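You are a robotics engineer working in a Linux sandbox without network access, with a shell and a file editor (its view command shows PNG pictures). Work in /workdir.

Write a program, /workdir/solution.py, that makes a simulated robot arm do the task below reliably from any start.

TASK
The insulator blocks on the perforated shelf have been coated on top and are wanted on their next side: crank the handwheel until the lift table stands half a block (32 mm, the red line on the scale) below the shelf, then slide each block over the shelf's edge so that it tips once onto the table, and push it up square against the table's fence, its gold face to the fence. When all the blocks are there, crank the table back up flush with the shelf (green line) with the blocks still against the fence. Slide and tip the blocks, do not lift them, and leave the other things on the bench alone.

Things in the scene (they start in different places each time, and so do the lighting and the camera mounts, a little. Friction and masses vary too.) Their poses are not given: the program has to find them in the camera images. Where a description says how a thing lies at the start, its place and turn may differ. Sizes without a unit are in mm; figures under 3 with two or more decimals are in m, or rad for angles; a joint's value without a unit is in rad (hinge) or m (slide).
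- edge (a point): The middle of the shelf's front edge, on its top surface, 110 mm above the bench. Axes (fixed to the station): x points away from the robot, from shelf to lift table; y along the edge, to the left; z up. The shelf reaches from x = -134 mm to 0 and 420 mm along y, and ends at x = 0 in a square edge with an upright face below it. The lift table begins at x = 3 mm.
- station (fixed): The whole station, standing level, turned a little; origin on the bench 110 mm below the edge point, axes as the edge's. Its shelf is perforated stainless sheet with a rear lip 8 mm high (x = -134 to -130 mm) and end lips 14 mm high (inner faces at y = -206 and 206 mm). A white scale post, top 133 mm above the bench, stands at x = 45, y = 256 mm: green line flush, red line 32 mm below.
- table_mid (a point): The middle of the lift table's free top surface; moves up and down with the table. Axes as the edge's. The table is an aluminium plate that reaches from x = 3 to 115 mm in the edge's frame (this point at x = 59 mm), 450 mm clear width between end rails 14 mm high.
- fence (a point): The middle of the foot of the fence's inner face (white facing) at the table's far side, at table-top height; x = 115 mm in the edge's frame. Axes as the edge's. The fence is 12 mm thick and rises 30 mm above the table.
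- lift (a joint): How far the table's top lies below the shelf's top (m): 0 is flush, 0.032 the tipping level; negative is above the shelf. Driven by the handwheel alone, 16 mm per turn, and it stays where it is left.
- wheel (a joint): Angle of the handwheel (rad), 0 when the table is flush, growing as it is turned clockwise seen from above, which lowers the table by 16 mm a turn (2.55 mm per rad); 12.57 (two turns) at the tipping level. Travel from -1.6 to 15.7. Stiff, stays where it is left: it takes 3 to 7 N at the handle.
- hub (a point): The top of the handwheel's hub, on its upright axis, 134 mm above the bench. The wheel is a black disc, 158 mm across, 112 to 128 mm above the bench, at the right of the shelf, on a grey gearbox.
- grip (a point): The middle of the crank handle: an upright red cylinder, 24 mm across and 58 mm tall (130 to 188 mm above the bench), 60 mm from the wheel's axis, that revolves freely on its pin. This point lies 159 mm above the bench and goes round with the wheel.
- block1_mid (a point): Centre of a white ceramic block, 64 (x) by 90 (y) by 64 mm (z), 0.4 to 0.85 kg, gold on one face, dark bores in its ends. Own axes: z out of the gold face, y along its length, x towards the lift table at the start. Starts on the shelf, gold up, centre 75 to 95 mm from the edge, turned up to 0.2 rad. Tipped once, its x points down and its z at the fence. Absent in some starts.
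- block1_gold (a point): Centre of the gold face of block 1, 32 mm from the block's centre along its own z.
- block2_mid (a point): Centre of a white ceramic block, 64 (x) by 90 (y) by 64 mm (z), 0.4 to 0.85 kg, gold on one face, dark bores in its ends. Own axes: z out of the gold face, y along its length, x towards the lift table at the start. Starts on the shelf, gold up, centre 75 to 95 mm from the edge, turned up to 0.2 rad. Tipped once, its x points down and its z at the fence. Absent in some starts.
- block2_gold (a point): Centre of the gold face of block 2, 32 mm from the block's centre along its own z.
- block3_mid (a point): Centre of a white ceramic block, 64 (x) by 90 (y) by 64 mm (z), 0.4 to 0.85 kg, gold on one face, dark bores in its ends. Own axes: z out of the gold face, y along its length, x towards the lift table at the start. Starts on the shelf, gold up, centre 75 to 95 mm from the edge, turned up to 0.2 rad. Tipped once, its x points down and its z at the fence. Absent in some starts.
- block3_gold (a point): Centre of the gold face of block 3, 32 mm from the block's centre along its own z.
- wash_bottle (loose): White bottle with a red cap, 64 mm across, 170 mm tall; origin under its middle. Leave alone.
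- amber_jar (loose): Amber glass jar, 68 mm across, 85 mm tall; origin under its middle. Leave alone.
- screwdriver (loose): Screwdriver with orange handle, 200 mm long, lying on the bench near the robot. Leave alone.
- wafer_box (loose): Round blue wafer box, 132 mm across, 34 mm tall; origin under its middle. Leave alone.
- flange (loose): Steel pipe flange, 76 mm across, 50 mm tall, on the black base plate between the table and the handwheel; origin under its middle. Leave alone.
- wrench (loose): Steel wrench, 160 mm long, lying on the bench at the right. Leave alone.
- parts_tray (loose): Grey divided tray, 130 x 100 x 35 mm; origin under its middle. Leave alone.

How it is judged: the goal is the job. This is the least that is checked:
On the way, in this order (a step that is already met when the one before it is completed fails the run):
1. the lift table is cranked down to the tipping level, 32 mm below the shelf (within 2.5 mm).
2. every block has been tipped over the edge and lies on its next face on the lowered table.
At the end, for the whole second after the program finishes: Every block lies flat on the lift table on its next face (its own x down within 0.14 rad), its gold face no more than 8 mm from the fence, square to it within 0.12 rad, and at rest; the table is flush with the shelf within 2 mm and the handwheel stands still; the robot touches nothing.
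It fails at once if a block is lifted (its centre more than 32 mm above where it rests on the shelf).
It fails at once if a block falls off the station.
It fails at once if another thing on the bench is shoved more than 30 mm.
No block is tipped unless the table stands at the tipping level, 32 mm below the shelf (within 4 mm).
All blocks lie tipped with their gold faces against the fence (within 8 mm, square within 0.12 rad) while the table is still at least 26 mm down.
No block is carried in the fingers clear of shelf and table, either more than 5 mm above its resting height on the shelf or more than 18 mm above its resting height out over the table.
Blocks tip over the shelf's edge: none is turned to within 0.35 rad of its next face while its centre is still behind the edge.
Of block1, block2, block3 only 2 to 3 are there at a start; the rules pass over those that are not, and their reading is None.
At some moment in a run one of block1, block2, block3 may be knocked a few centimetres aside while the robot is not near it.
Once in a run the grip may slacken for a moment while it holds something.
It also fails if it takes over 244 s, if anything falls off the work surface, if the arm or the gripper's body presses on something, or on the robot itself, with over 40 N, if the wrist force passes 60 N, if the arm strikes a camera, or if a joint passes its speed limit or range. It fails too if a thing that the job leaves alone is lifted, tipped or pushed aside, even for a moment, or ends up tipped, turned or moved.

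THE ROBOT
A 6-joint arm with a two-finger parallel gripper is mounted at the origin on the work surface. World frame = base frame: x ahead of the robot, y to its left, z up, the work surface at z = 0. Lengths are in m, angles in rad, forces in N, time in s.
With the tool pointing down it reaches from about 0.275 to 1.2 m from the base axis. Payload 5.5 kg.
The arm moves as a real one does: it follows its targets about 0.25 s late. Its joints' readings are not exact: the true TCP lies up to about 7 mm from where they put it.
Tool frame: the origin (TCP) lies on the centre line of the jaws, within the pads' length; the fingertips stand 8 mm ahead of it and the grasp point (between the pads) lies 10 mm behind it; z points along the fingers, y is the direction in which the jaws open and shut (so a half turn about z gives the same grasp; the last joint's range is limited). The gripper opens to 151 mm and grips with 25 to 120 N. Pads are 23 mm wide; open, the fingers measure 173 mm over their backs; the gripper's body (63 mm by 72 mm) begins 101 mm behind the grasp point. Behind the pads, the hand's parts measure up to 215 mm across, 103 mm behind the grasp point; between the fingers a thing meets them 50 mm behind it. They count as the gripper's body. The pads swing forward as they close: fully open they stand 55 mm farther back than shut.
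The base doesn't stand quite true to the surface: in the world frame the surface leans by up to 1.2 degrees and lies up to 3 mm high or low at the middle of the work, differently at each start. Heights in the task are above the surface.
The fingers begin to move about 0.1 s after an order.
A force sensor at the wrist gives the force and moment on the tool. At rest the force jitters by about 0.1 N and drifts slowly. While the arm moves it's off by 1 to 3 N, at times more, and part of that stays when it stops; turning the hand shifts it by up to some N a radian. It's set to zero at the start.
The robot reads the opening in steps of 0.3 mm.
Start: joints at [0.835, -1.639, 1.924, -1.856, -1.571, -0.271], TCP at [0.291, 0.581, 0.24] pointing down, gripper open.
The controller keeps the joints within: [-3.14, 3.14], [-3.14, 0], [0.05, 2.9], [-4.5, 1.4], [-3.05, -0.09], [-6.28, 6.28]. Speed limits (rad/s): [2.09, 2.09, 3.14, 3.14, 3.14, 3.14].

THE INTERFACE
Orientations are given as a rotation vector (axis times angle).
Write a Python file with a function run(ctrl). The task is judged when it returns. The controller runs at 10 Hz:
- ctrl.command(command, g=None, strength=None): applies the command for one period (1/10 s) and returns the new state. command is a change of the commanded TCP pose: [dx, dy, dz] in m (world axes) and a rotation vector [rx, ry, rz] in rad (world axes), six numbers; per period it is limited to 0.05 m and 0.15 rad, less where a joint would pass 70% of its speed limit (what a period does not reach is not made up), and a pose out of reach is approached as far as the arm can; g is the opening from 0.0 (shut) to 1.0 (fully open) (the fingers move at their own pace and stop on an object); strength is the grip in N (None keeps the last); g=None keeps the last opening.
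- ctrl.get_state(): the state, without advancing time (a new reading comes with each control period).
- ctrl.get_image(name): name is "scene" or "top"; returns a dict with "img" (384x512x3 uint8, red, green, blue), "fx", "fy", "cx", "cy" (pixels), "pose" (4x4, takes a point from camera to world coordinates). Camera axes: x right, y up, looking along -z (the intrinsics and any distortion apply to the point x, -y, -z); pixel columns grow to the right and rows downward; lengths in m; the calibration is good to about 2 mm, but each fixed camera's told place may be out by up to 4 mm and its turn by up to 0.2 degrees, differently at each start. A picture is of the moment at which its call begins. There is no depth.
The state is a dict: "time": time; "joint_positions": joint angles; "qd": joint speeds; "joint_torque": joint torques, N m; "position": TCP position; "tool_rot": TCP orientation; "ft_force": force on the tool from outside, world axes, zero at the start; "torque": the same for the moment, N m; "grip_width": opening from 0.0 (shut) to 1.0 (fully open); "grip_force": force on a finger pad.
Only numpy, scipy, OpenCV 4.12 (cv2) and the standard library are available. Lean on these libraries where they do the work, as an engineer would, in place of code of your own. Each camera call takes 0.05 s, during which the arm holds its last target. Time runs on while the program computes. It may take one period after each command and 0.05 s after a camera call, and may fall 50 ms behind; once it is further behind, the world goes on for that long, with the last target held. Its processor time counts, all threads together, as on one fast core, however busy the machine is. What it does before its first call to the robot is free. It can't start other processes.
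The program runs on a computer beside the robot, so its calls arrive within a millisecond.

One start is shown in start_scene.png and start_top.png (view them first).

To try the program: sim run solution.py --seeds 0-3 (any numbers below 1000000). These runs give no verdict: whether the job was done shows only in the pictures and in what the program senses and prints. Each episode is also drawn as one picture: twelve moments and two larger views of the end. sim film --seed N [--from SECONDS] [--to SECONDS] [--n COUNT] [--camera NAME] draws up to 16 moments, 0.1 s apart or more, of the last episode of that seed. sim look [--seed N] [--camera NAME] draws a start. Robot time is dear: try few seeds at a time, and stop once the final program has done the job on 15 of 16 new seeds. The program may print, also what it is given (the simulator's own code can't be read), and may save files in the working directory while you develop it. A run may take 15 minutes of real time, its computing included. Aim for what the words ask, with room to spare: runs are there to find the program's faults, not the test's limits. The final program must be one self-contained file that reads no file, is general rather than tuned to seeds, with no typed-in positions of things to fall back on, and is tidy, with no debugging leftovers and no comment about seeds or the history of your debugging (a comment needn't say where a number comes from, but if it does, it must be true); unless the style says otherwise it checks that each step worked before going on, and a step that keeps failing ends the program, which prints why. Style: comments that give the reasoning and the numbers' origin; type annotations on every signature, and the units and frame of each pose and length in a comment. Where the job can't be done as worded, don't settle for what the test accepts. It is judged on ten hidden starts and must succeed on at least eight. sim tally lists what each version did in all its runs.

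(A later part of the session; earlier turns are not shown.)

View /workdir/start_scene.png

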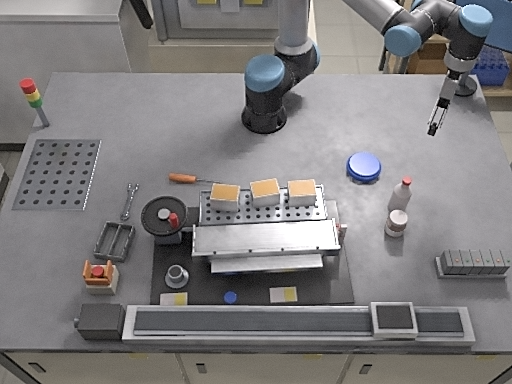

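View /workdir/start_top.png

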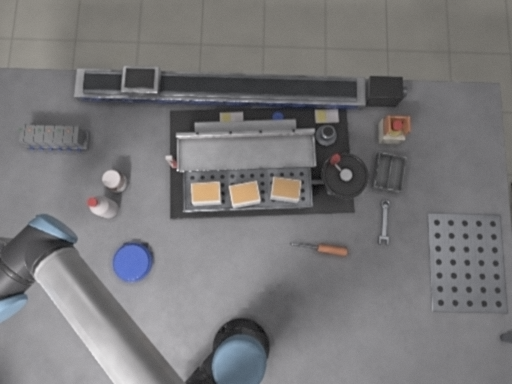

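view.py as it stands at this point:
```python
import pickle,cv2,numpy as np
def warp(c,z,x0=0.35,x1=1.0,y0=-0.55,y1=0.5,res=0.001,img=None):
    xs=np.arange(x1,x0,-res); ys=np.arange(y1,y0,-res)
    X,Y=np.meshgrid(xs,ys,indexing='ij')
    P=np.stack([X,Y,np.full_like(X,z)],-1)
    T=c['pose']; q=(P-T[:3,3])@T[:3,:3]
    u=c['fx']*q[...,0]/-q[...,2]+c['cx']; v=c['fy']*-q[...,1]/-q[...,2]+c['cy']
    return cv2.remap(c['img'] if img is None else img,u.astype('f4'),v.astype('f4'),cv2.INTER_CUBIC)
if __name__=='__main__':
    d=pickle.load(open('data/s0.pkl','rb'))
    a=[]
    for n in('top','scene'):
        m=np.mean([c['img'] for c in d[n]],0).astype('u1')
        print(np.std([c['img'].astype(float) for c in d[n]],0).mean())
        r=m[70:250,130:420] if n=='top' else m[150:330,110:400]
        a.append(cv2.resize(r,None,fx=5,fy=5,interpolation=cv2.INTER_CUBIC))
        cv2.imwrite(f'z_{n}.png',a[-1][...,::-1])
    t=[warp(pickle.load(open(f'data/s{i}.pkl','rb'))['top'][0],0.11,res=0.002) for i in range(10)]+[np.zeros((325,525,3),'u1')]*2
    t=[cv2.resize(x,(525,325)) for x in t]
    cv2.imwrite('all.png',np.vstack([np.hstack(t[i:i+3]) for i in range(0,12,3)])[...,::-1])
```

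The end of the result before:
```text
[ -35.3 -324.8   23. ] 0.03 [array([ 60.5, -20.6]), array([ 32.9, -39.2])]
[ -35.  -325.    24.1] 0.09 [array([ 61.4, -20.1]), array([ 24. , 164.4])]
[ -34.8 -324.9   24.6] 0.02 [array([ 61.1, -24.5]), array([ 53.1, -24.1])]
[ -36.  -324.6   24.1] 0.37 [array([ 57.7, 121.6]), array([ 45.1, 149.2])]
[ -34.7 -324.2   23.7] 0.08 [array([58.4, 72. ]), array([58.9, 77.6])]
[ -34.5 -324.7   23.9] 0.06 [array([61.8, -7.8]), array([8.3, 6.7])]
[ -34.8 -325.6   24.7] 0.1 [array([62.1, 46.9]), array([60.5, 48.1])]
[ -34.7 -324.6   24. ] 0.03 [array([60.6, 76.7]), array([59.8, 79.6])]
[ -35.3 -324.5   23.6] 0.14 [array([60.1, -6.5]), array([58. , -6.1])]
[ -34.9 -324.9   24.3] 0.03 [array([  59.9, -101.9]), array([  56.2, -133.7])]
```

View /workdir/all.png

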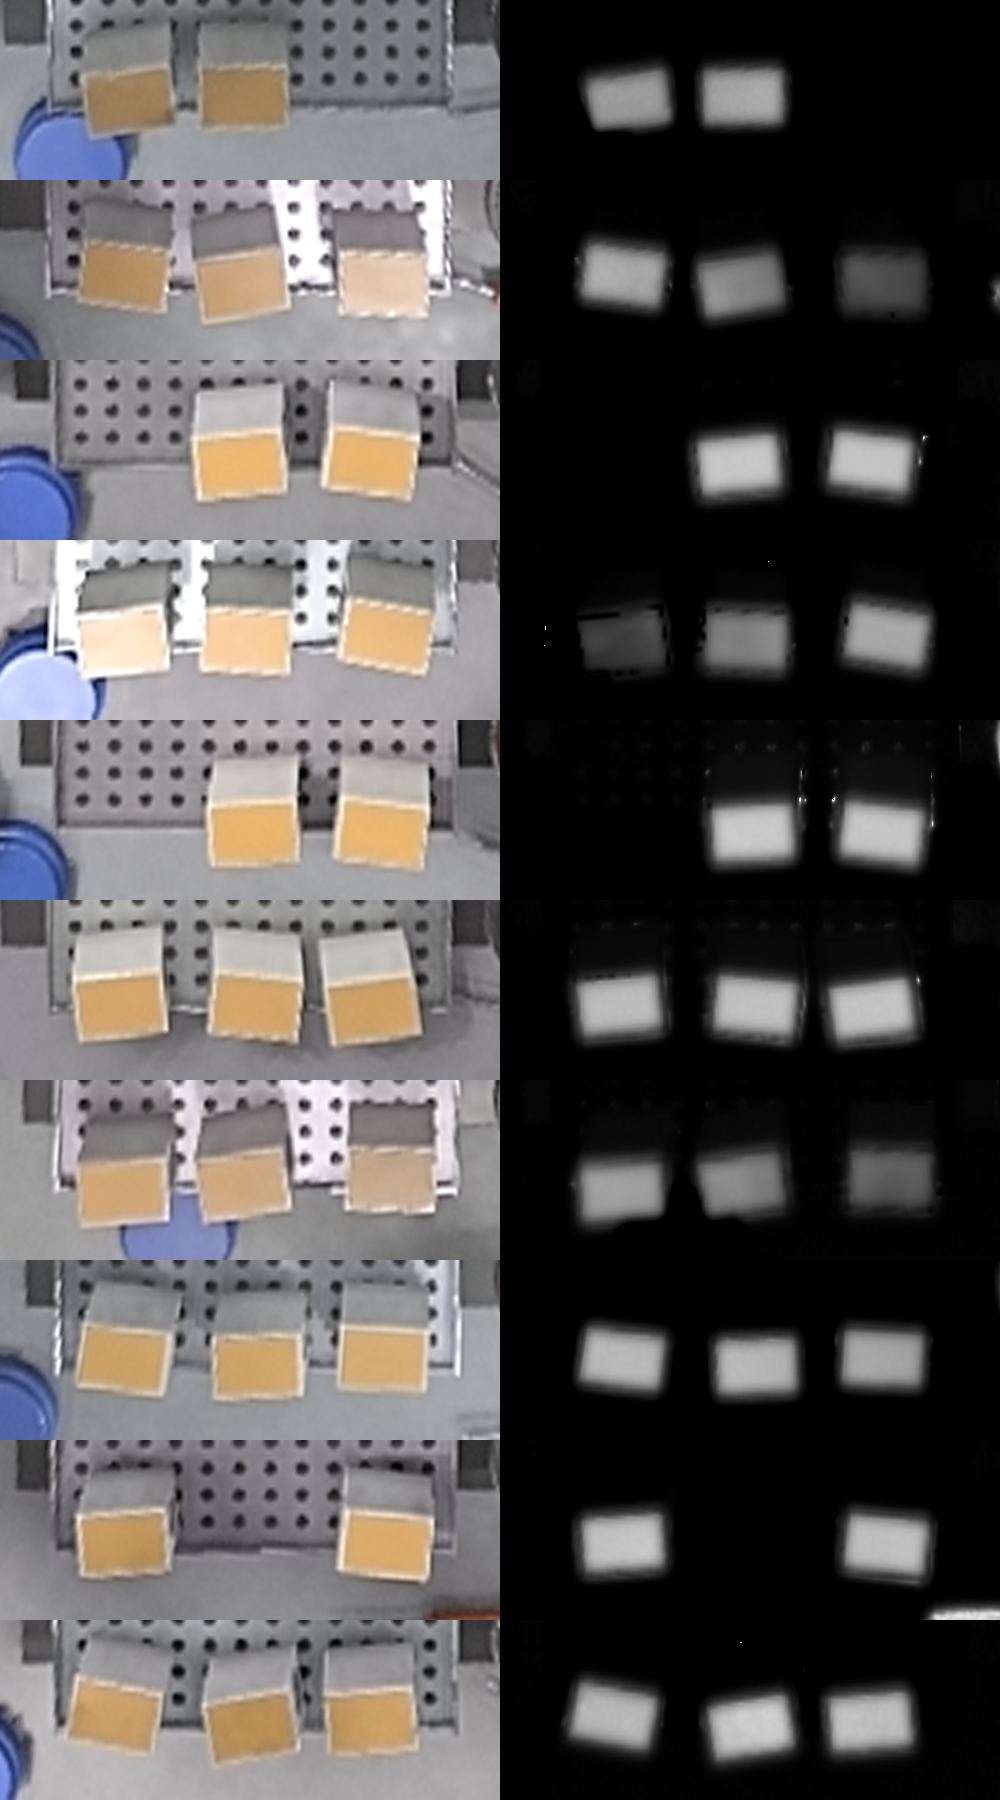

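```bash
cd /workdir; cat > part1.py <<'E'
"""Tip the insulator blocks from the shelf onto the lift table and set them against its fence.

Frames: "world" is the robot's base frame. "Station" has its origin at the middle of the shelf's
front edge, on the shelf's top; x points from shelf to table, y to the left, z up. Lengths are in
m, angles in rad, forces in N, and everything is in the station frame unless it says otherwise.
"""
from __future__ import annotations

from dataclasses import dataclass, replace
from typing import Any, Callable

import cv2
import numpy as np
from scipy import ndimage
from scipy.optimize import least_squares
from scipy.spatial import cKDTree
from scipy.spatial.transform import Rotation

Array = np.ndarray

# Station, from the task's description (m, station frame).
SHELF_HEIGHT = 0.110        # above the bench
SHELF_HALF = 0.206          # y of the end lips' inner faces
TABLE_HALF = 0.225          # y of the end rails' inner faces
FENCE_X = 0.115
FENCE_HEIGHT = 0.030        # above the table
TIP_LEVEL = 0.032           # table below the shelf
LIFT_PER_RAD = 0.016 / (2 * np.pi)
CRANK_RADIUS = 0.060
HANDLE_WIDTH = 0.024
HANDLE_MID_Z = 0.049
HANDLE_TOP_Z = 0.078
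BLOCK_SIDE = 0.064
BLOCK_LENGTH = 0.090

# Station, measured in the two cameras' pictures (m, station frame).
HOLES = np.array([[-0.022 - 0.028 * row, 0.033 * (col - 5.5), 0.0]
                  for row in range(4) for col in range(12)])
SCREWS = np.array([[0.121, y, 0.031] for y in (-0.16, -0.05, 0.05, 0.16)])  # on the fence, table flush
HUB = np.array([-0.035, -0.325, 0.024])
GOLD_HALF = (0.029, 0.042)  # half sizes of the coating, which leaves a white rim
FLUSH_BEARING = 2.36        # rad from station x: direction hub -> handle with the table flush


class Failure(Exception):
    """A step that cannot be made to work; the text says why."""


# ---------------------------------------------------------------- seeing

@dataclass(frozen=True)
class View:
    """A picture with its pinhole camera."""
    img: Array      # float RGB
    focal: Array    # px
    centre: Array   # px
    pose: Array     # 4x4, camera to world (to station once registered), m

    def project(self, points: Array) -> Array:
        """Pixels (column, row) of points given in the pose's frame (m)."""
        q = (points - self.pose[:3, 3]) @ self.pose[:3, :3]
        return self.centre + self.focal * q[..., :2] * [-1, 1] / q[..., 2:]

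    def on_plane(self, pixels: Array, z: float) -> Array:
        """Points (m, pose's frame) where the pixels' rays meet the level plane at height z (m)."""
        xy = (pixels - self.centre) / self.focal * [1, -1]
        rays = np.concatenate([xy, -np.ones_like(xy[..., :1])], -1) @ self.pose[:3, :3].T
        return self.pose[:3, 3] + rays * (z - self.pose[2, 3]) / rays[..., 2:]

    def region(self, points: Array) -> Array:
        """Mask of the pixels inside the outline of these points (m, pose's frame)."""
        mask = np.zeros(self.img.shape[:2], np.uint8)
        cv2.fillConvexPoly(mask, cv2.convexHull(np.round(self.project(points)).astype(np.int32)), 1)
        return mask > 0


@dataclass(frozen=True)
class Block:
    """A block resting gold up on the shelf, or tipped on the table with its gold to the fence."""
    x: float        # centre, m, station frame
    y: float
    yaw: float      # rad about station z
    tipped: bool

    def fence_gap(self) -> float:
        """Distance (m) from the middle of the front face to the fence."""
        return FENCE_X - self.x - BLOCK_SIDE / 2 * np.cos(self.yaw)


def take_view(ctrl: Any, name: str, pose: Array | None = None) -> View:
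    """Average three pictures against sensor noise; `pose` (4x4, m) replaces the camera's told pose."""
    shots = [ctrl.get_image(name) for _ in range(3)]
    first = shots[0]
    return View(np.mean([s["img"] for s in shots], 0, dtype=np.float32),
                np.array([first["fx"], first["fy"]]), np.array([first["cx"], first["cy"]]),
                np.array(first["pose"]) if pose is None else pose)


def transform(shift: Array, rotvec: Array) -> Array:
    """4x4 pose from a position (m) and a rotation vector (rad)."""
    pose = np.eye(4)
    pose[:3, :3], pose[:3, 3] = Rotation.from_rotvec(rotvec).as_matrix(), shift
    return pose


def box_corners(low: tuple[float, ...], high: tuple[float, ...]) -> Array:
    """The eight corners of an axis-aligned box (m)."""
    return np.stack(np.meshgrid(*zip(low, high)), -1).reshape(-1, 3)


def dark_dots(view: View, sigma: float, least: float) -> Array:
    """Sub-pixel centres (column, row) of dark round spots of scale `sigma` (px).

    The Hessian's smaller eigenvalue answers to spots but not to edges; taking it of the log
    image makes the threshold `least` independent of the lighting.
    """
    grey = np.log(view.img.mean(2) + 10)
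    xx, yy, xy = (ndimage.gaussian_filter(grey, sigma, order=o) for o in ((0, 2), (2, 0), (1, 1)))
    spot = ((xx + yy) / 2 - np.hypot((xx - yy) / 2, xy)) * sigma ** 2
    peaks = (spot == ndimage.maximum_filter(spot, 5)) & (spot > least)
    v, u = np.array(np.nonzero(peaks[1:-1, 1:-1])) + 1
    lap = xx + yy
    # Vertex of the parabola through three neighbours, along each image axis.
    du, dv = ((a - b) / (2 * (a + b - 2 * lap[v, u]))
              for a, b in ((lap[v, u - 1], lap[v, u + 1]), (lap[v - 1, u], lap[v + 1, u])))
    return np.column_stack([u + du, v + dv])


def match_holes(view: View) -> tuple[Array, Array, Array]:
    """Find the shelf's hole grid in an unregistered view.

    Returns the rough station pose (x, y in m and yaw, world frame), the holes that were found
    (m, station frame) and their pixels.
    """
    pixels = dark_dots(view, 1.4, 0.10)
    dots = view.on_plane(pixels, SHELF_HEIGHT)[:, :2]
    tree = cKDTree(dots)
    # Blocks never hide the front row. Counting it double keeps the match from slipping by a row.
    weights = np.where(HOLES[:, 0] == HOLES[0, 0], 2.0, 1.0)
    best_score, best = 0.0, None
    for yaw in np.arange(-0.35, 0.35, 0.015):
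        grid = Rotation.from_euler("z", yaw).apply(HOLES)[:, :2]
        origins = np.concatenate([dots - grid[anchor] for anchor in (1, 5, 10)])
        miss = tree.query(origins[:, None] + grid, distance_upper_bound=0.006)[0]
        scores = np.clip(1 - (miss / 0.006) ** 2, 0, 1) @ weights
        if scores.max() > best_score:
            best_score, best = scores.max(), (origins[scores.argmax()], yaw, grid)
    if best_score < 22:     # little less than a complete front row on its own
        raise Failure("the shelf's holes cannot be made out")
    origin, yaw, grid = best
    miss, index = tree.query(origin + grid)
    found = miss < 0.005
    return np.append(origin, yaw), HOLES[found], pixels[index[found]]


def register(views: dict[str, View]) -> tuple[Array, dict[str, View]]:
    """Fit the station's pose, and each camera's small mounting error, to the holes in both views.

    Returns the station-to-world pose (4x4, m) and the views with camera-to-station poses.
    """
    matches = [match_holes(view) for view in views.values()]
    rough = np.array([m[0] for m in matches])
    if np.ptp(rough[:, :2], axis=0).max() > 0.024:      # less than the holes' pitch
        raise Failure("the two cameras disagree on where the shelf is")

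    def corrected(p: Array) -> list[View]:
        to_station = np.linalg.inv(transform(p[:3], p[3:6]))
        result = []
        for view, error in zip(views.values(), p[6:].reshape(-1, 6)):
            pose = transform(view.pose[:3, 3] + error[:3], error[3:])
            pose[:3, :3] = pose[:3, :3] @ view.pose[:3, :3]
            result.append(replace(view, pose=to_station @ pose))
        return result

    def residuals(p: Array) -> Array:
        # Each term over its expected spread: 0.12 px a hole; 2 mm and 2 mrad a camera;
        # 3 mm and 12 mrad for the bench's height and lean.
        seen = [((view.project(holes) - pixels) / 0.12).ravel()
                for view, (_, holes, pixels) in zip(corrected(p), matches)]
        return np.concatenate(seen + [p[6:] / 0.002, [(p[2] - SHELF_HEIGHT) / 0.003], p[3:5] / 0.012])

    x, y, yaw = rough.mean(0)
    start = np.concatenate([[x, y, SHELF_HEIGHT, 0, 0, yaw], np.zeros(6 * len(views))])
    p = least_squares(residuals, start, loss="soft_l1", f_scale=2, x_scale=0.001).x
    return transform(p[:3], p[3:6]), dict(zip(views, corrected(p)))


def balanced(view: View) -> Array:
    """The picture with the light's tint taken out, using the (mostly grey) station as reference."""
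    pixels = view.img[view.region(box_corners((-0.13, -0.2, 0), (0.11, 0.2, 0)))]
    pixels = pixels[pixels.max(1) < 250]
    return view.img / np.median((pixels + 1) / (pixels + 1).mean(1, keepdims=True), 0)


def handle_bearing(view: View) -> float | None:
    """Direction (rad from station x) from the hub to the red handle, or None if it is not seen."""
    r, g, b = np.moveaxis(balanced(view), 2, 0)
    # Red has as little green as blue; the last term drops the screwdriver's orange.
    red = np.clip(((r - g - 2 * np.abs(g - b)) / (r + 10) - 0.12) / 0.15, 0, 1)
    v, u = np.nonzero(red)
    spokes = (view.on_plane(np.column_stack([u, v]), HANDLE_MID_Z) - HUB)[:, :2]
    near = np.abs(np.linalg.norm(spokes, axis=1) - CRANK_RADIUS) < 0.035
    spokes, weights = spokes[near], red[v, u][near]
    if weights.sum() < 15:
        return None
    # Keep the densest patch only, then take its centroid.
    together = np.linalg.norm(spokes[:, None] - spokes, axis=2) < 0.035
    patch = together[(together @ weights).argmax()]
    spoke = np.average(spokes[patch], axis=0, weights=weights[patch])
    if abs(np.linalg.norm(spoke) - CRANK_RADIUS) > 0.012:
        return None
    return float(np.arctan2(spoke[1], spoke[0]))


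def screw_lift(views: list[View]) -> float:
    """The table's depth below the shelf (m), to a millimetre or two, from the fence's screws."""
    lifts = np.arange(-0.005, 0.041, 0.00025)
    scores = np.zeros_like(lifts)
    for view in views:
        expected = view.project(SCREWS - lifts[:, None, None] * [0, 0, 1])
        miss = cKDTree(dark_dots(view, 1.1, 0.05)).query(expected)[0]
        scores += np.clip(1 - miss ** 2, 0, 1).sum(1)
    if scores.max() < 1.5:
        raise Failure("the fence's screws cannot be made out")
    return float(lifts[scores.argmax()])


def gold_outline(block: Block, lift: float) -> Array:
    """Corners (m, station frame) of the gold coating, with the table `lift` (m) below the shelf."""
    a, b = (np.array([[1, 1], [-1, 1], [-1, -1], [1, -1]]) * GOLD_HALF).T
    out = np.full(4, BLOCK_SIDE / 2)
    local = np.column_stack([out, b, -a] if block.tipped else [a, b, out])
    height = BLOCK_SIDE / 2 - (lift if block.tipped else 0)
    return Rotation.from_euler("z", block.yaw).apply(local) + [block.x, block.y, height]


def gold_cover(view: View, block: Block, lift: float, pixels: Array) -> Array:
    """How much of each pixel (0 to 1) the block's gold face fills, as the camera blurs it."""
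    corners = view.project(gold_outline(block, lift))
    starts, ends = corners, np.roll(corners, -1, 0)
    if block.tipped:    # the fence's top edge hides the lower part
        fence = view.project(np.array([[FENCE_X, y, FENCE_HEIGHT - lift] for y in (-0.2, 0.2)]))
        starts, ends = np.vstack([starts, fence[0]]), np.vstack([ends, fence[1]])
    inward = (ends - starts)[:, ::-1] * [1, -1]
    inward /= np.linalg.norm(inward, axis=1, keepdims=True)
    depth = pixels @ inward.T - (starts * inward).sum(1)
    return np.prod(0.5 + 0.5 * np.tanh(depth / 1.4), axis=1)    # colour is blurred over ~1.4 px


def fit_block(view: View, gold: Array, guess: Block, lift: float) -> tuple[Block, float]:
    """Fit a block to the gold map. Returns it with the misfit as a share of the face's contrast."""
    block = guess
    for _ in range(2):      # the second pass centres the window on the first one's result
        window = ndimage.binary_dilation(view.region(gold_outline(block, lift)), iterations=5)
        pixels, values = np.argwhere(window)[:, ::-1].astype(float), gold[window]
        level = np.percentile(values, 85)

        def residuals(p: Array) -> Array:
            cover = gold_cover(view, Block(*p[:3], guess.tipped), lift, pixels)
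            return p[3] * cover + p[4] - values / level

        fit = least_squares(residuals, [block.x, block.y, block.yaw, 1, 0], loss="soft_l1", f_scale=0.2,
                            x_scale=[0.003, 0.003, 0.1, 0.3, 0.1], max_nfev=15, xtol=1e-3, ftol=1e-3)
        block = Block(*fit.x[:3], guess.tipped)
    return block, float(np.sqrt(np.mean(fit.fun ** 2)) / max(fit.x[3], 1e-3))


def find_blocks(view: View, lift: float) -> list[Block]:
    """The blocks whose gold face fits one of the two resting poses, ordered from right to left."""
    r, g, b = np.moveaxis(balanced(view), 2, 0)
    # Gold's green lies a little over half way from its blue to its red; orange and red have less.
    gold = np.clip(np.minimum(r - b, 5 * (g - b) - 1.5 * (r - b)) / ((r + g + b) / 3 + 10), 0, None)
    unclaimed = view.region(box_corners((-0.135, -0.22, 0.02), (0.115, 0.22, BLOCK_SIDE)))
    blocks = []
    for _ in range(5):      # three blocks, and two tries to spare for stray colour
        blurred = cv2.GaussianBlur((gold * unclaimed).astype(np.float32), (0, 0), 5)
        _, peak, _, pixel = cv2.minMaxLoc(blurred)
        if peak < 0.04:
            break
        guesses = []
        x, y, _ = view.on_plane(np.array(pixel, float), BLOCK_SIDE)
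        if x < 0.01:
            guesses.append(Block(x, y, 0.0, False))
        x, y, _ = view.on_plane(np.array(pixel, float), 0.04 - lift)
        if x > 0.05 and view.pose[0, 3] > x:    # only a camera beyond the fence sees a tipped face
            guesses.append(Block(min(x, FENCE_X) - BLOCK_SIDE / 2, y, 0.0, True))
        fits = [fit_block(view, gold, guess, lift) for guess in guesses]
        block, misfit = min(fits, key=lambda f: f[1], default=(None, np.inf))
        if DEBUG: print("   fit", pixel, round(peak, 2), block and np.round([block.x*1e3, block.y*1e3, block.yaw, block.tipped], 3), round(misfit, 3))
        claimed = np.zeros(gold.shape, np.uint8)
        cv2.circle(claimed, pixel, 9, 1, -1)
        if misfit < 0.17 and unclaimed[view.region(gold_outline(block, lift))].mean() > 0.3:
            blocks.append(block)
            claimed |= ndimage.binary_dilation(view.region(gold_outline(block, lift)), iterations=3)
        unclaimed &= claimed == 0
    return sorted(blocks, key=lambda block: block.y)

DEBUG = True
E
cat > t1.py <<'E'
import pickle,time,numpy as np,part1 as S
np.set_printoptions(precision=3,suppress=True,linewidth=200)
class C:
    def __init__(s,d): s.d=d;s.k=0
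    def get_image(s,n): s.k+=1; return s.d[n][s.k%4]
for i in range(10):
    c=C(pickle.load(open(f'data/s{i}.pkl','rb'))); t=time.time()
    T,v=S.register({n:S.take_view(c,n) for n in('top','scene')}); t1=time.time()
    print(i,T[:3,3],[S.handle_bearing(x) for x in v.values()],S.screw_lift(list(v.values())),[S.screw_lift([x]) for x in v.values()]); t2=time.time()
    for x in v.values(): print('  n',len(S.find_blocks(x,0.005)))
    print('   t',t1-t,t2-t1,time.time()-t2)
E
python3 t1.py
```

```text
0 [0.515 0.108 0.116] [-0.35167263328361614, -0.4044492681778811] 0.007750000000000011 [0.0070000000000000106, 0.00800000000000001]
   fit (204, 211) 0.42 [-76.342   7.786   0.01    0.   ] 0.076
   fit (166, 208) 0.4 [-80.16  122.048   0.136   0.   ] 0.073
  n 2
   fit (305, 168) 0.45 [-76.009   7.346   0.014   0.   ] 0.059
   fit (339, 172) 0.4 [-78.547 121.514   0.092   0.   ] 0.1
  n 2
   t 0.5486555099487305 0.17870450019836426 0.1705183982849121
1 [0.582 0.033 0.112] [-0.35396900678287524, -0.39700146773887557] 0.00825000000000001 [0.004500000000000008, 0.009750000000000012]
   fit (235, 194) 0.43 [-83.475   9.824   0.169   0.   ] 0.078
   fit (200, 187) 0.42 [-74.62  127.039  -0.132   0.   ] 0.079
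   fit (280, 199) 0.41 [ -81.993 -132.617   -0.031    0.   ] 0.081
  n 3
   fit (314, 191) 0.44 [-74.909 127.136  -0.136   0.   ] 0.067
   fit (280, 185) 0.35 [-84.568  10.198   0.164   0.   ] 0.07
   fit (236, 181) 0.2 [ -81.598 -132.237   -0.029    0.   ] 0.083
  n 3
   t 0.5224001407623291 0.10829687118530273 0.1888599395751953
2 [0.502 0.051 0.109] [-0.41248527059655987, -0.4231214612626401] 0.007500000000000011 [0.00625000000000001, 0.00800000000000001]
   fit (270, 215) 0.45 [ -80.748 -120.8     -0.138    0.   ] 0.085
   fit (227, 217) 0.45 [-83.382  10.922   0.092   0.   ] 0.081
  n 2
   fit (290, 159) 0.52 [-84.038  11.471   0.097   0.   ] 0.067
   fit (251, 160) 0.51 [ -81.627 -120.678   -0.143    0.   ] 0.073
  n 2
   t 0.6101465225219727 0.10543251037597656 0.12652230262756348
3 [0.523 0.134 0.108] [2.1431790045089243, 2.141101786644896] 0.002000000000000006 [-0.0009999999999999966, 0.003000000000000007]
   fit (163, 211) 0.45 [-81.238 129.042   0.138   0.   ] 0.076
   fit (248, 214) 0.44 [ -75.026 -136.545   -0.172    0.   ] 0.083
   fit (203, 212) 0.43 [-79.378   4.627  -0.048   0.   ] 0.071
  n 3
   fit (264, 166) 0.45 [ -74.829 -136.566   -0.171    0.   ] 0.069
   fit (305, 168) 0.36 [-78.975   3.629  -0.053   0.   ] 0.078
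   fit (341, 171) 0.18 [-78.837 127.216   0.078   0.   ] 0.161
  n 3
   t 0.6213665008544922 0.09040379524230957 0.16872954368591309
4 [0.559 0.08  0.111] [1.2465710725170878, 1.3368898663132354] 0.0037500000000000077 [0.007250000000000011, 0.0027500000000000068]
   fit (272, 196) 0.43 [ -92.652 -131.529   -0.129    0.   ] 0.087
   fit (230, 196) 0.42 [-92.582  -2.95    0.057   0.   ] 0.079
  n 2
   fit (294, 172) 0.52 [-92.197  -2.708   0.053   0.   ] 0.073
   fit (256, 172) 0.51 [ -92.264 -131.543   -0.132    0.   ] 0.072
  n 2
   t 0.4667856693267822 0.08619284629821777 0.09569644927978516
5 [ 0.539 -0.008  0.112] [-0.11659613131694598, -0.13344154191528462] 0.00625000000000001 [0.007750000000000011, 0.0057500000000000094]
   fit (292, 210) 0.44 [ -89.166 -121.559    0.129    0.   ] 0.084
   fit (254, 205) 0.43 [-86.108  -5.524  -0.098   0.   ] 0.085
   fit (211, 201) 0.43 [-85.602 130.209   0.107   0.   ] 0.08
  n 3
   fit (235, 166) 0.51 [ -88.917 -121.701    0.122    0.   ] 0.078
   fit (271, 168) 0.51 [-85.645  -5.2    -0.103   0.   ] 0.075
   fit (312, 171) 0.5 [-85.277 130.827   0.108   0.   ] 0.07
  n 3
   t 0.4293406009674072 0.10204768180847168 0.16763591766357422
6 [0.517 0.205 0.111] [0.8084520984060917, 0.8319923712083344] 0.005250000000000009 [0.002000000000000006, 0.00650000000000001]
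   fit (134, 215) 0.43 [-90.771 129.06    0.065   0.   ] 0.075
   fit (173, 216) 0.42 [-83.768   9.186   0.161   0.   ] 0.073
   fit (222, 218) 0.4 [ -77.802 -139.938   -0.018    0.   ] 0.07
  n 3
   fit (367, 168) 0.4 [-88.966 129.593   0.106   0.   ] 0.084
   fit (330, 167) 0.34 [-82.358   8.251   0.114   0.   ] 0.092
   fit (287, 166) 0.24 [ -77.264 -139.546   -0.019    0.   ] 0.084
  n 3
   t 0.38639378547668457 0.09141993522644043 0.18357586860656738
7 [0.577 0.087 0.111] [1.3345169211736918, 1.4098847094625093] 0.0027500000000000068 [0.0012500000000000054, 0.0032500000000000072]
   fit (177, 195) 0.45 [-78.436 127.847  -0.133   0.   ] 0.076
   fit (220, 195) 0.44 [-85.281  -6.43    0.031   0.   ] 0.078
   fit (261, 190) 0.43 [ -77.461 -132.905   -0.055    0.   ] 0.089
  n 3
   fit (335, 184) 0.51 [-78.872 127.813  -0.131   0.   ] 0.059
   fit (295, 184) 0.51 [-85.654  -5.872   0.035   0.   ] 0.061
   fit (257, 188) 0.46 [ -78.318 -131.864   -0.048    0.   ] 0.062
  n 3
   t 0.3929710388183594 0.09398508071899414 0.1394035816192627
8 [ 0.561 -0.025  0.109] [-0.09805964972677587, -0.10032550471091405] 0.00650000000000001 [0.0070000000000000106, 0.00625000000000001]
   fit (301, 191) 0.45 [ -84.613 -135.982   -0.121    0.   ] 0.067
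   fit (217, 202) 0.43 [-82.852 127.001   0.068   0.   ] 0.066
  n 2
   fit (298, 172) 0.53 [-82.75  127.5     0.067   0.   ] 0.064
   fit (219, 177) 0.52 [ -84.564 -135.731   -0.106    0.   ] 0.072
  n 2
   t 0.6770427227020264 0.10545587539672852 0.12396979331970215
9 [0.522 0.076 0.108] [-1.7798185955055832, -1.7928163638759287] 0.011000000000000013 [0.009250000000000012, 0.011500000000000014]
   fit (265, 210) 0.41 [ -80.232 -120.06     0.08     0.   ] 0.075
   fit (182, 216) 0.4 [-74.943 137.22   -0.198   0.   ] 0.078
   fit (227, 215) 0.4 [-85.814  -0.209   0.157   0.   ] 0.08
  n 3
   fit (285, 165) 0.51 [-86.808  -0.311   0.166   0.   ] 0.064
   fit (250, 167) 0.49 [ -81.416 -119.581    0.087    0.   ] 0.059
   fit (326, 165) 0.46 [-75.818 136.779  -0.201   0.   ] 0.057
  n 3
   t 0.5220565795898438 0.10532879829406738 0.17211461067199707
```

```bash
cd /workdir; cat > rec.py <<'E'
import pickle,numpy as np,time
class Rec:
    def __init__(s,c): s.c=c; s.log=[]; s.imgs=[]; s.cmds=[]
    def command(s,cmd,g=None,strength=None):
        st=s.c.command(cmd,g=g,strength=strength); s.log.append(st); s.cmds.append(np.array(cmd)); return st
    def get_state(s): return s.c.get_state()
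    def get_image(s,n):
        i=s.c.get_image(n); s.imgs.append((s.c.get_state()['time'],n,i)); return i
    def save(s,**k):
        n=f'data/r_{time.time():.0f}.pkl'; pickle.dump(dict(log=s.log,cmds=s.cmds,imgs=s.imgs,**k),open(n,'wb')); print(n)
E
cat > e1.py <<'E'
import sys; sys.path.insert(0,'/workdir')
from part1 import *
from rec import Rec
np.set_printoptions(precision=2,suppress=True,linewidth=200)
def run(c):
    c=Rec(c)
    T,v=register({n:take_view(c,n) for n in('top','scene')})
    print('bearing',[handle_bearing(x) for x in v.values()],screw_lift(list(v.values())))
    Rs=Rotation.from_matrix(T[:3,:3]); st=c.get_state()
    G={'p':Rs.inv().apply(st['position']-T[:3,3]),'s':st}
    rot=(Rs*Rotation.from_euler('x',np.pi)*Rotation.from_rotvec(st['tool_rot']).inv()).as_rotvec()
    pos=lambda:Rs.inv().apply(G['s']['position']-T[:3,3])
    F=lambda:Rs.inv().apply(G['s']['ft_force'])
    def step(p,r=np.zeros(3),g=None):
        G['s']=c.command(np.r_[Rs.apply(p-G['p']),r],g=g); G['p']=np.array(p)
    def move(p,sp,r=np.zeros(3),g=None,w=6):
        p0=G['p'];p=np.array(p);n=int(np.linalg.norm(p-p0)/sp*15)+3;s0=0
        for i in range(1,n+1):
            s=i/n;s=s*s*(3-2*s);step(p0+(p-p0)*s,r*(s-s0),g);s0=s
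        for i in range(w): step(p)
        print('moved err',(pos()-p)*1e3,F(),G['s']['grip_width']*151,G['s']['time'])
    def touch(d,sp):
        d=np.array(d,float);f0=F();L=[];ps=G['p']
        for i in range(150):
            step(G['p']+d*sp*.1);L.append((G['p']@d*1e3,pos()@d*1e3,*(F()-f0)))
            if -(F()-f0)@d>4: break
        for i in range(8):
            step(G['p'] if abs(F()-f0).max()<25 else G['p']-d*.001);L.append((G['p']@d*1e3,pos()@d*1e3,*(F()-f0)))
        print('touch',d);print(np.array(L)[-14:]); print('free',abs(np.array(L)[:-11,2:]).max(0))
        move(G['p']-d*.012,.05)
    move([.06,-.15,.14],.25,rot,g=50/151)
    move([.06,-.15,.022],.1)
    touch([0,0,-1],.004); z=G['p'][2]
    move([.085,-.15,z],.05); touch([1,0,0],.004)
    move([.06,-.168,z-.006],.05); touch([0,-1,0],.004)
    move([.06,-.15,z+.01],.05);move([.06,.168,z+.01],.15);move([.06,.168,z-.006],.05);touch([0,1,0],.008)
    move([.085,.15,z],.05); touch([1,0,0],.008)
    move([.06,.15,z],.05); touch([0,0,-1],.008)
    move([.06,-.13,z+.01],.15);move([.02,-.13,z+.01],.1); touch([0,0,-1],.004)
    move([.02,-.13,z+.015],.1);move([-.02,-.13,z+.015],.1); touch([0,0,-1],.004)
    c.save()
E
sim run e1.py --seeds 0-0
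```

```text
seed 0: ran (83.87 s, 0.37 s of it while the program computed)
  peaks (forces smoothed over 0.04 s; joint_speed as a share of its limit): {'wrist_N': 48.42, 'joint_speed': 0.23}
  printed:
    bearing [-0.35341602792331905, -0.4041254188774028] 0.007750000000000011
    moved err [-0.04  0.08 -0.01] [ 0.32 -0.28  0.02] 50.00723474801061 5.6667
    moved err [ 0.01 -0.02  0.1 ] [ 0.55 -0.02  0.05] 50.00723474801061 8.2667
    touch [ 0.  0. -1.]
    [[  1.2    0.24  -0.48   0.1    0.21]
     [  1.6    0.62  -0.51   0.09   0.22]
     [  2.     1.04  -0.63  -0.42   0.08]
     [  2.4    1.44  -0.59  -0.16   0.11]
     [  2.8    1.83  -1.63  -0.19   3.56]
     [  3.2    1.95  -7.39   1.08  12.89]
     [  3.2    2.05 -12.79   2.29  21.66]
     [  3.2    2.08 -15.97   3.03  26.69]
     [  2.2    2.08 -16.68   3.1   27.08]
     [  1.2    2.   -10.97   1.83  17.19]
     [  1.2    1.84  -3.53   0.35   4.42]
     [  1.2    1.67  -0.72  -0.3    0.07]
     [  1.2    1.45  -0.41  -0.5    0.05]
     [  1.2    1.34  -0.43  -0.47  -0.1 ]]
    free [0.71 0.76 0.56]
    moved err [ 0.   -0.   -0.07] [ 0.24 -0.04 -0.1 ] 50.00723474801061 16.5667
    moved err [-0.07  0.01 -0.02] [ 0.1   0.03 -0.28] 50.00723474801061 18.1667
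    touch [1. 0. 0.]
    [[103.   102.04   0.05  -0.21   0.17]
     [103.4  102.45   0.16  -0.19   0.21]
     [103.8  102.87   0.49   0.4    0.07]
     [104.2  103.26  -0.05  -0.21   0.04]
     [104.6  103.66  -0.07  -0.37   0.56]
     [105.   103.93  -4.02  -0.09   3.55]
     [105.   104.01  -9.6    0.13   8.53]
     [105.   104.06 -12.88   0.28  11.67]
     [105.   104.08 -14.72   0.12  13.  ]
     [105.   104.09 -15.44   0.22  13.66]
     [105.   104.1  -16.04   0.14  13.95]
     [105.   104.13 -16.1    0.12  14.12]
     [105.   104.11 -16.33   0.25  14.23]
     [105.   104.1  -16.29   0.21  14.25]]
    free [0.59 0.59 0.58]
    moved err [ 0.06 -0.   -0.  ] [ 0.1  -0.12 -0.21] 50.00723474801061 25.1667
    moved err [ 0.05  0.01 -0.  ] [ 0.38 -0.5  -0.31] 50.00723474801061 27.1667
    touch [ 0. -1.  0.]
    [[191.2  190.26  -0.33   0.05   0.5 ]
     [191.6  190.67  -0.32   0.31   0.72]
     [192.   191.05  -0.01   0.52   0.67]
     [192.4  191.45   0.16   0.43   0.66]
     [192.8  191.76  -0.34   2.81   1.92]
     [193.2  191.88  -1.02   6.27   3.55]
     [193.2  192.03  -1.36   9.42   4.76]
     [193.2  192.12  -1.59  11.18   5.78]
     [193.2  192.16  -1.72  12.29   5.97]
     [193.2  192.2   -1.94  12.75   6.31]
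     [193.2  192.19  -2.09  12.85   6.37]
     [193.2  192.19  -2.06  13.02   6.32]
     [193.2  192.21  -1.99  13.04   6.35]
     [193.2  192.19  -1.82  13.16   6.5 ]]
    free [0.53 0.84 0.72]
    moved err [ 0.   -0.08 -0.  ] [ 0.22 -0.58 -0.28] 50.00723474801061 35.4667
    moved err [ 0.03 -0.07 -0.01] [ 0.51 -0.43  0.13] 50.00723474801061 37.3667
    moved err [ 0.01 -0.09 -0.01] [ 0.27 -0.23 -0.24] 50.00723474801061 41.3667
    moved err [ 0.   -0.01  0.06] [ 0.46 -0.54  0.09] 50.00723474801061 42.6667
    touch [0. 1. 0.]
    [[187.2  185.28   0.07  -0.17  -0.19]
     [188.   186.09  -0.15  -0.42  -0.46]
     [188.8  186.89  -0.2    0.07  -0.36]
     [189.6  187.69  -0.06  -0.14  -0.71]
     [190.4  188.42  -0.74  -3.38   0.84]
     [191.2  188.71  -2.68 -10.34   5.01]
     [191.2  188.96  -4.52 -16.34   8.17]
     [191.2  189.15  -5.47 -20.15  10.47]
     [191.2  189.23  -5.84 -22.28  11.47]
     [191.2  189.27  -6.15 -23.29  11.97]
     [191.2  189.28  -6.36 -23.65  12.06]
     [191.2  189.32  -6.38 -23.94  12.39]
     [191.2  189.3   -6.4  -24.11  12.43]
     [191.2  189.31  -6.37 -24.03  12.44]]
    free [0.66 0.61 0.7 ]
    moved err [0.02 0.04 0.01] [0.13 0.23 0.07] 50.00723474801061 47.5667
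    moved err [-0.03  0.01 -0.03] [ 0.05 -0.07  0.14] 50.00723474801061 49.5667
    touch [1. 0. 0.]
    [[101.8   99.92   0.05   0.09  -0.4 ]
     [102.6  100.71   0.24  -0.29  -0.26]
     [103.4  101.52   0.26  -0.31  -0.46]
     [104.2  102.29   0.03  -0.32  -0.66]
     [105.   103.1    0.12  -0.34  -0.63]
     [105.8  103.71  -6.16  -0.99   4.67]
     [105.8  103.9  -16.22  -2.49  13.04]
     [105.8  103.98 -21.86  -3.4   17.68]
     [105.8  104.02 -24.59  -3.98  20.2 ]
     [105.8  104.05 -26.04  -4.2   21.15]
     [104.8  104.05 -25.74  -4.06  20.89]
     [103.8  103.93 -20.59  -2.97  16.16]
     [103.8  103.78 -12.7   -1.46   9.4 ]
     [103.8  103.69  -7.83  -0.78   5.13]]
    free [0.5  0.55 0.46]
    moved err [ 0.07 -0.01  0.01] [ 0.2  -0.78 -0.06] 50.00723474801061 54.1667
    moved err [ 0.06  0.01 -0.01] [ 0.27 -0.47 -0.05] 50.00723474801061 55.9667
    touch [ 0.  0. -1.]
    [[  0.4   -1.52  -0.17  -0.15   0.03]
     [  1.2   -0.69   0.44   0.29   0.27]
     [  2.     0.08   0.29   0.02   0.62]
     [  2.8    0.9   -0.53  -0.08   0.07]
     [  3.6    1.68   0.14   0.17   0.23]
     [  4.4    2.05 -10.82  -3.42  20.03]
     [  4.4    2.2  -19.85  -6.23  35.67]
     [  3.4    2.24 -24.18  -7.62  42.47]
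     [  2.4    2.18 -21.21  -6.91  36.51]
     [  1.4    2.04 -13.56  -4.47  22.97]
     [  1.4    1.93  -4.98  -1.84   8.4 ]
     [  1.4    1.81  -0.33  -0.12   0.65]
     [  1.4    1.66   0.18   0.4    0.22]
     [  1.4    1.54   0.08   0.38   0.11]]
    free [0.59 0.53 0.62]
    moved err [ 0.02 -0.01 -0.05] [ 0.63  0.05 -0.35] 50.00723474801061 59.8667
    moved err [0.02 0.07 0.  ] [ 0.44 -0.16  0.18] 50.00723474801061 63.5667
    moved err [ 0.15 -0.01  0.01] [ 0.44 -0.05 -0.13] 50.00723474801061 64.9667
    touch [ 0.  0. -1.]
    [[  1.2    0.23   0.02   0.38   0.29]
     [  1.6    0.65   0.19   0.18   0.2 ]
     [  2.     1.05  -0.11  -0.24   0.2 ]
     [  2.4    1.42  -0.16   0.02   0.58]
     [  2.8    1.85   0.13  -0.22   0.25]
     [  3.2    2.17  -3.39   0.1    6.6 ]
     [  3.2    2.28  -8.87   1.59  15.8 ]
     [  3.2    2.31 -12.39   2.26  21.22]
     [  3.2    2.32 -14.1    2.5   23.89]
     [  3.2    2.35 -15.14   2.62  25.31]
     [  2.2    2.34 -14.22   2.59  23.83]
     [  2.2    2.26  -8.69   1.4   14.43]
     [  2.2    2.17  -5.18   0.76   8.45]
     [  2.2    2.13  -3.31   0.32   5.58]]
    free [0.53 0.6  0.71]
    moved err [ 0.01 -0.01 -0.06] [ 0.34 -0.3  -0.04] 50.00723474801061 72.9667
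    moved err [ 0.02 -0.01 -0.09] [ 0.16 -0.07 -0.06] 50.00723474801061 74.0667
    moved err [ 0.14 -0.01  0.  ] [ 0.32 -0.14 -0.22] 50.00723474801061 75.4667
    touch [ 0.  0. -1.]
    [[ -7.4   -8.35   0.1   -0.44   0.3 ]
     [ -7.    -7.95  -0.1   -0.41   0.12]
     [ -6.6   -7.55   0.05  -0.19   0.4 ]
     [ -6.2   -7.14   0.11  -0.22   0.43]
     [ -5.8   -6.73   0.3   -0.26   0.45]
     [ -5.4   -6.54  -5.35   1.06  10.3 ]
     [ -5.4   -6.44 -11.24   2.58  19.82]
     [ -5.4   -6.42 -14.89   3.25  25.48]
     [ -6.4   -6.43 -15.68   3.53  26.13]
     [ -7.4   -6.5   -9.45   2.16  15.4 ]
     [ -7.4   -6.66  -1.63   0.07   2.42]
     [ -7.4   -6.91  -0.02  -0.13   0.13]
     [ -7.4   -7.13   0.01  -0.05   0.44]
     [ -7.4   -7.26   0.02   0.04   0.26]]
    free [0.54 0.44 0.72]
    moved err [ 0.02 -0.01 -0.06] [ 0.29 -0.51  0.23] 50.00723474801061 82.5667
    data/r_1799215005.pkl
seed 0 drawn, picture: /workdir/pics/film_11_0.png
1 run
```

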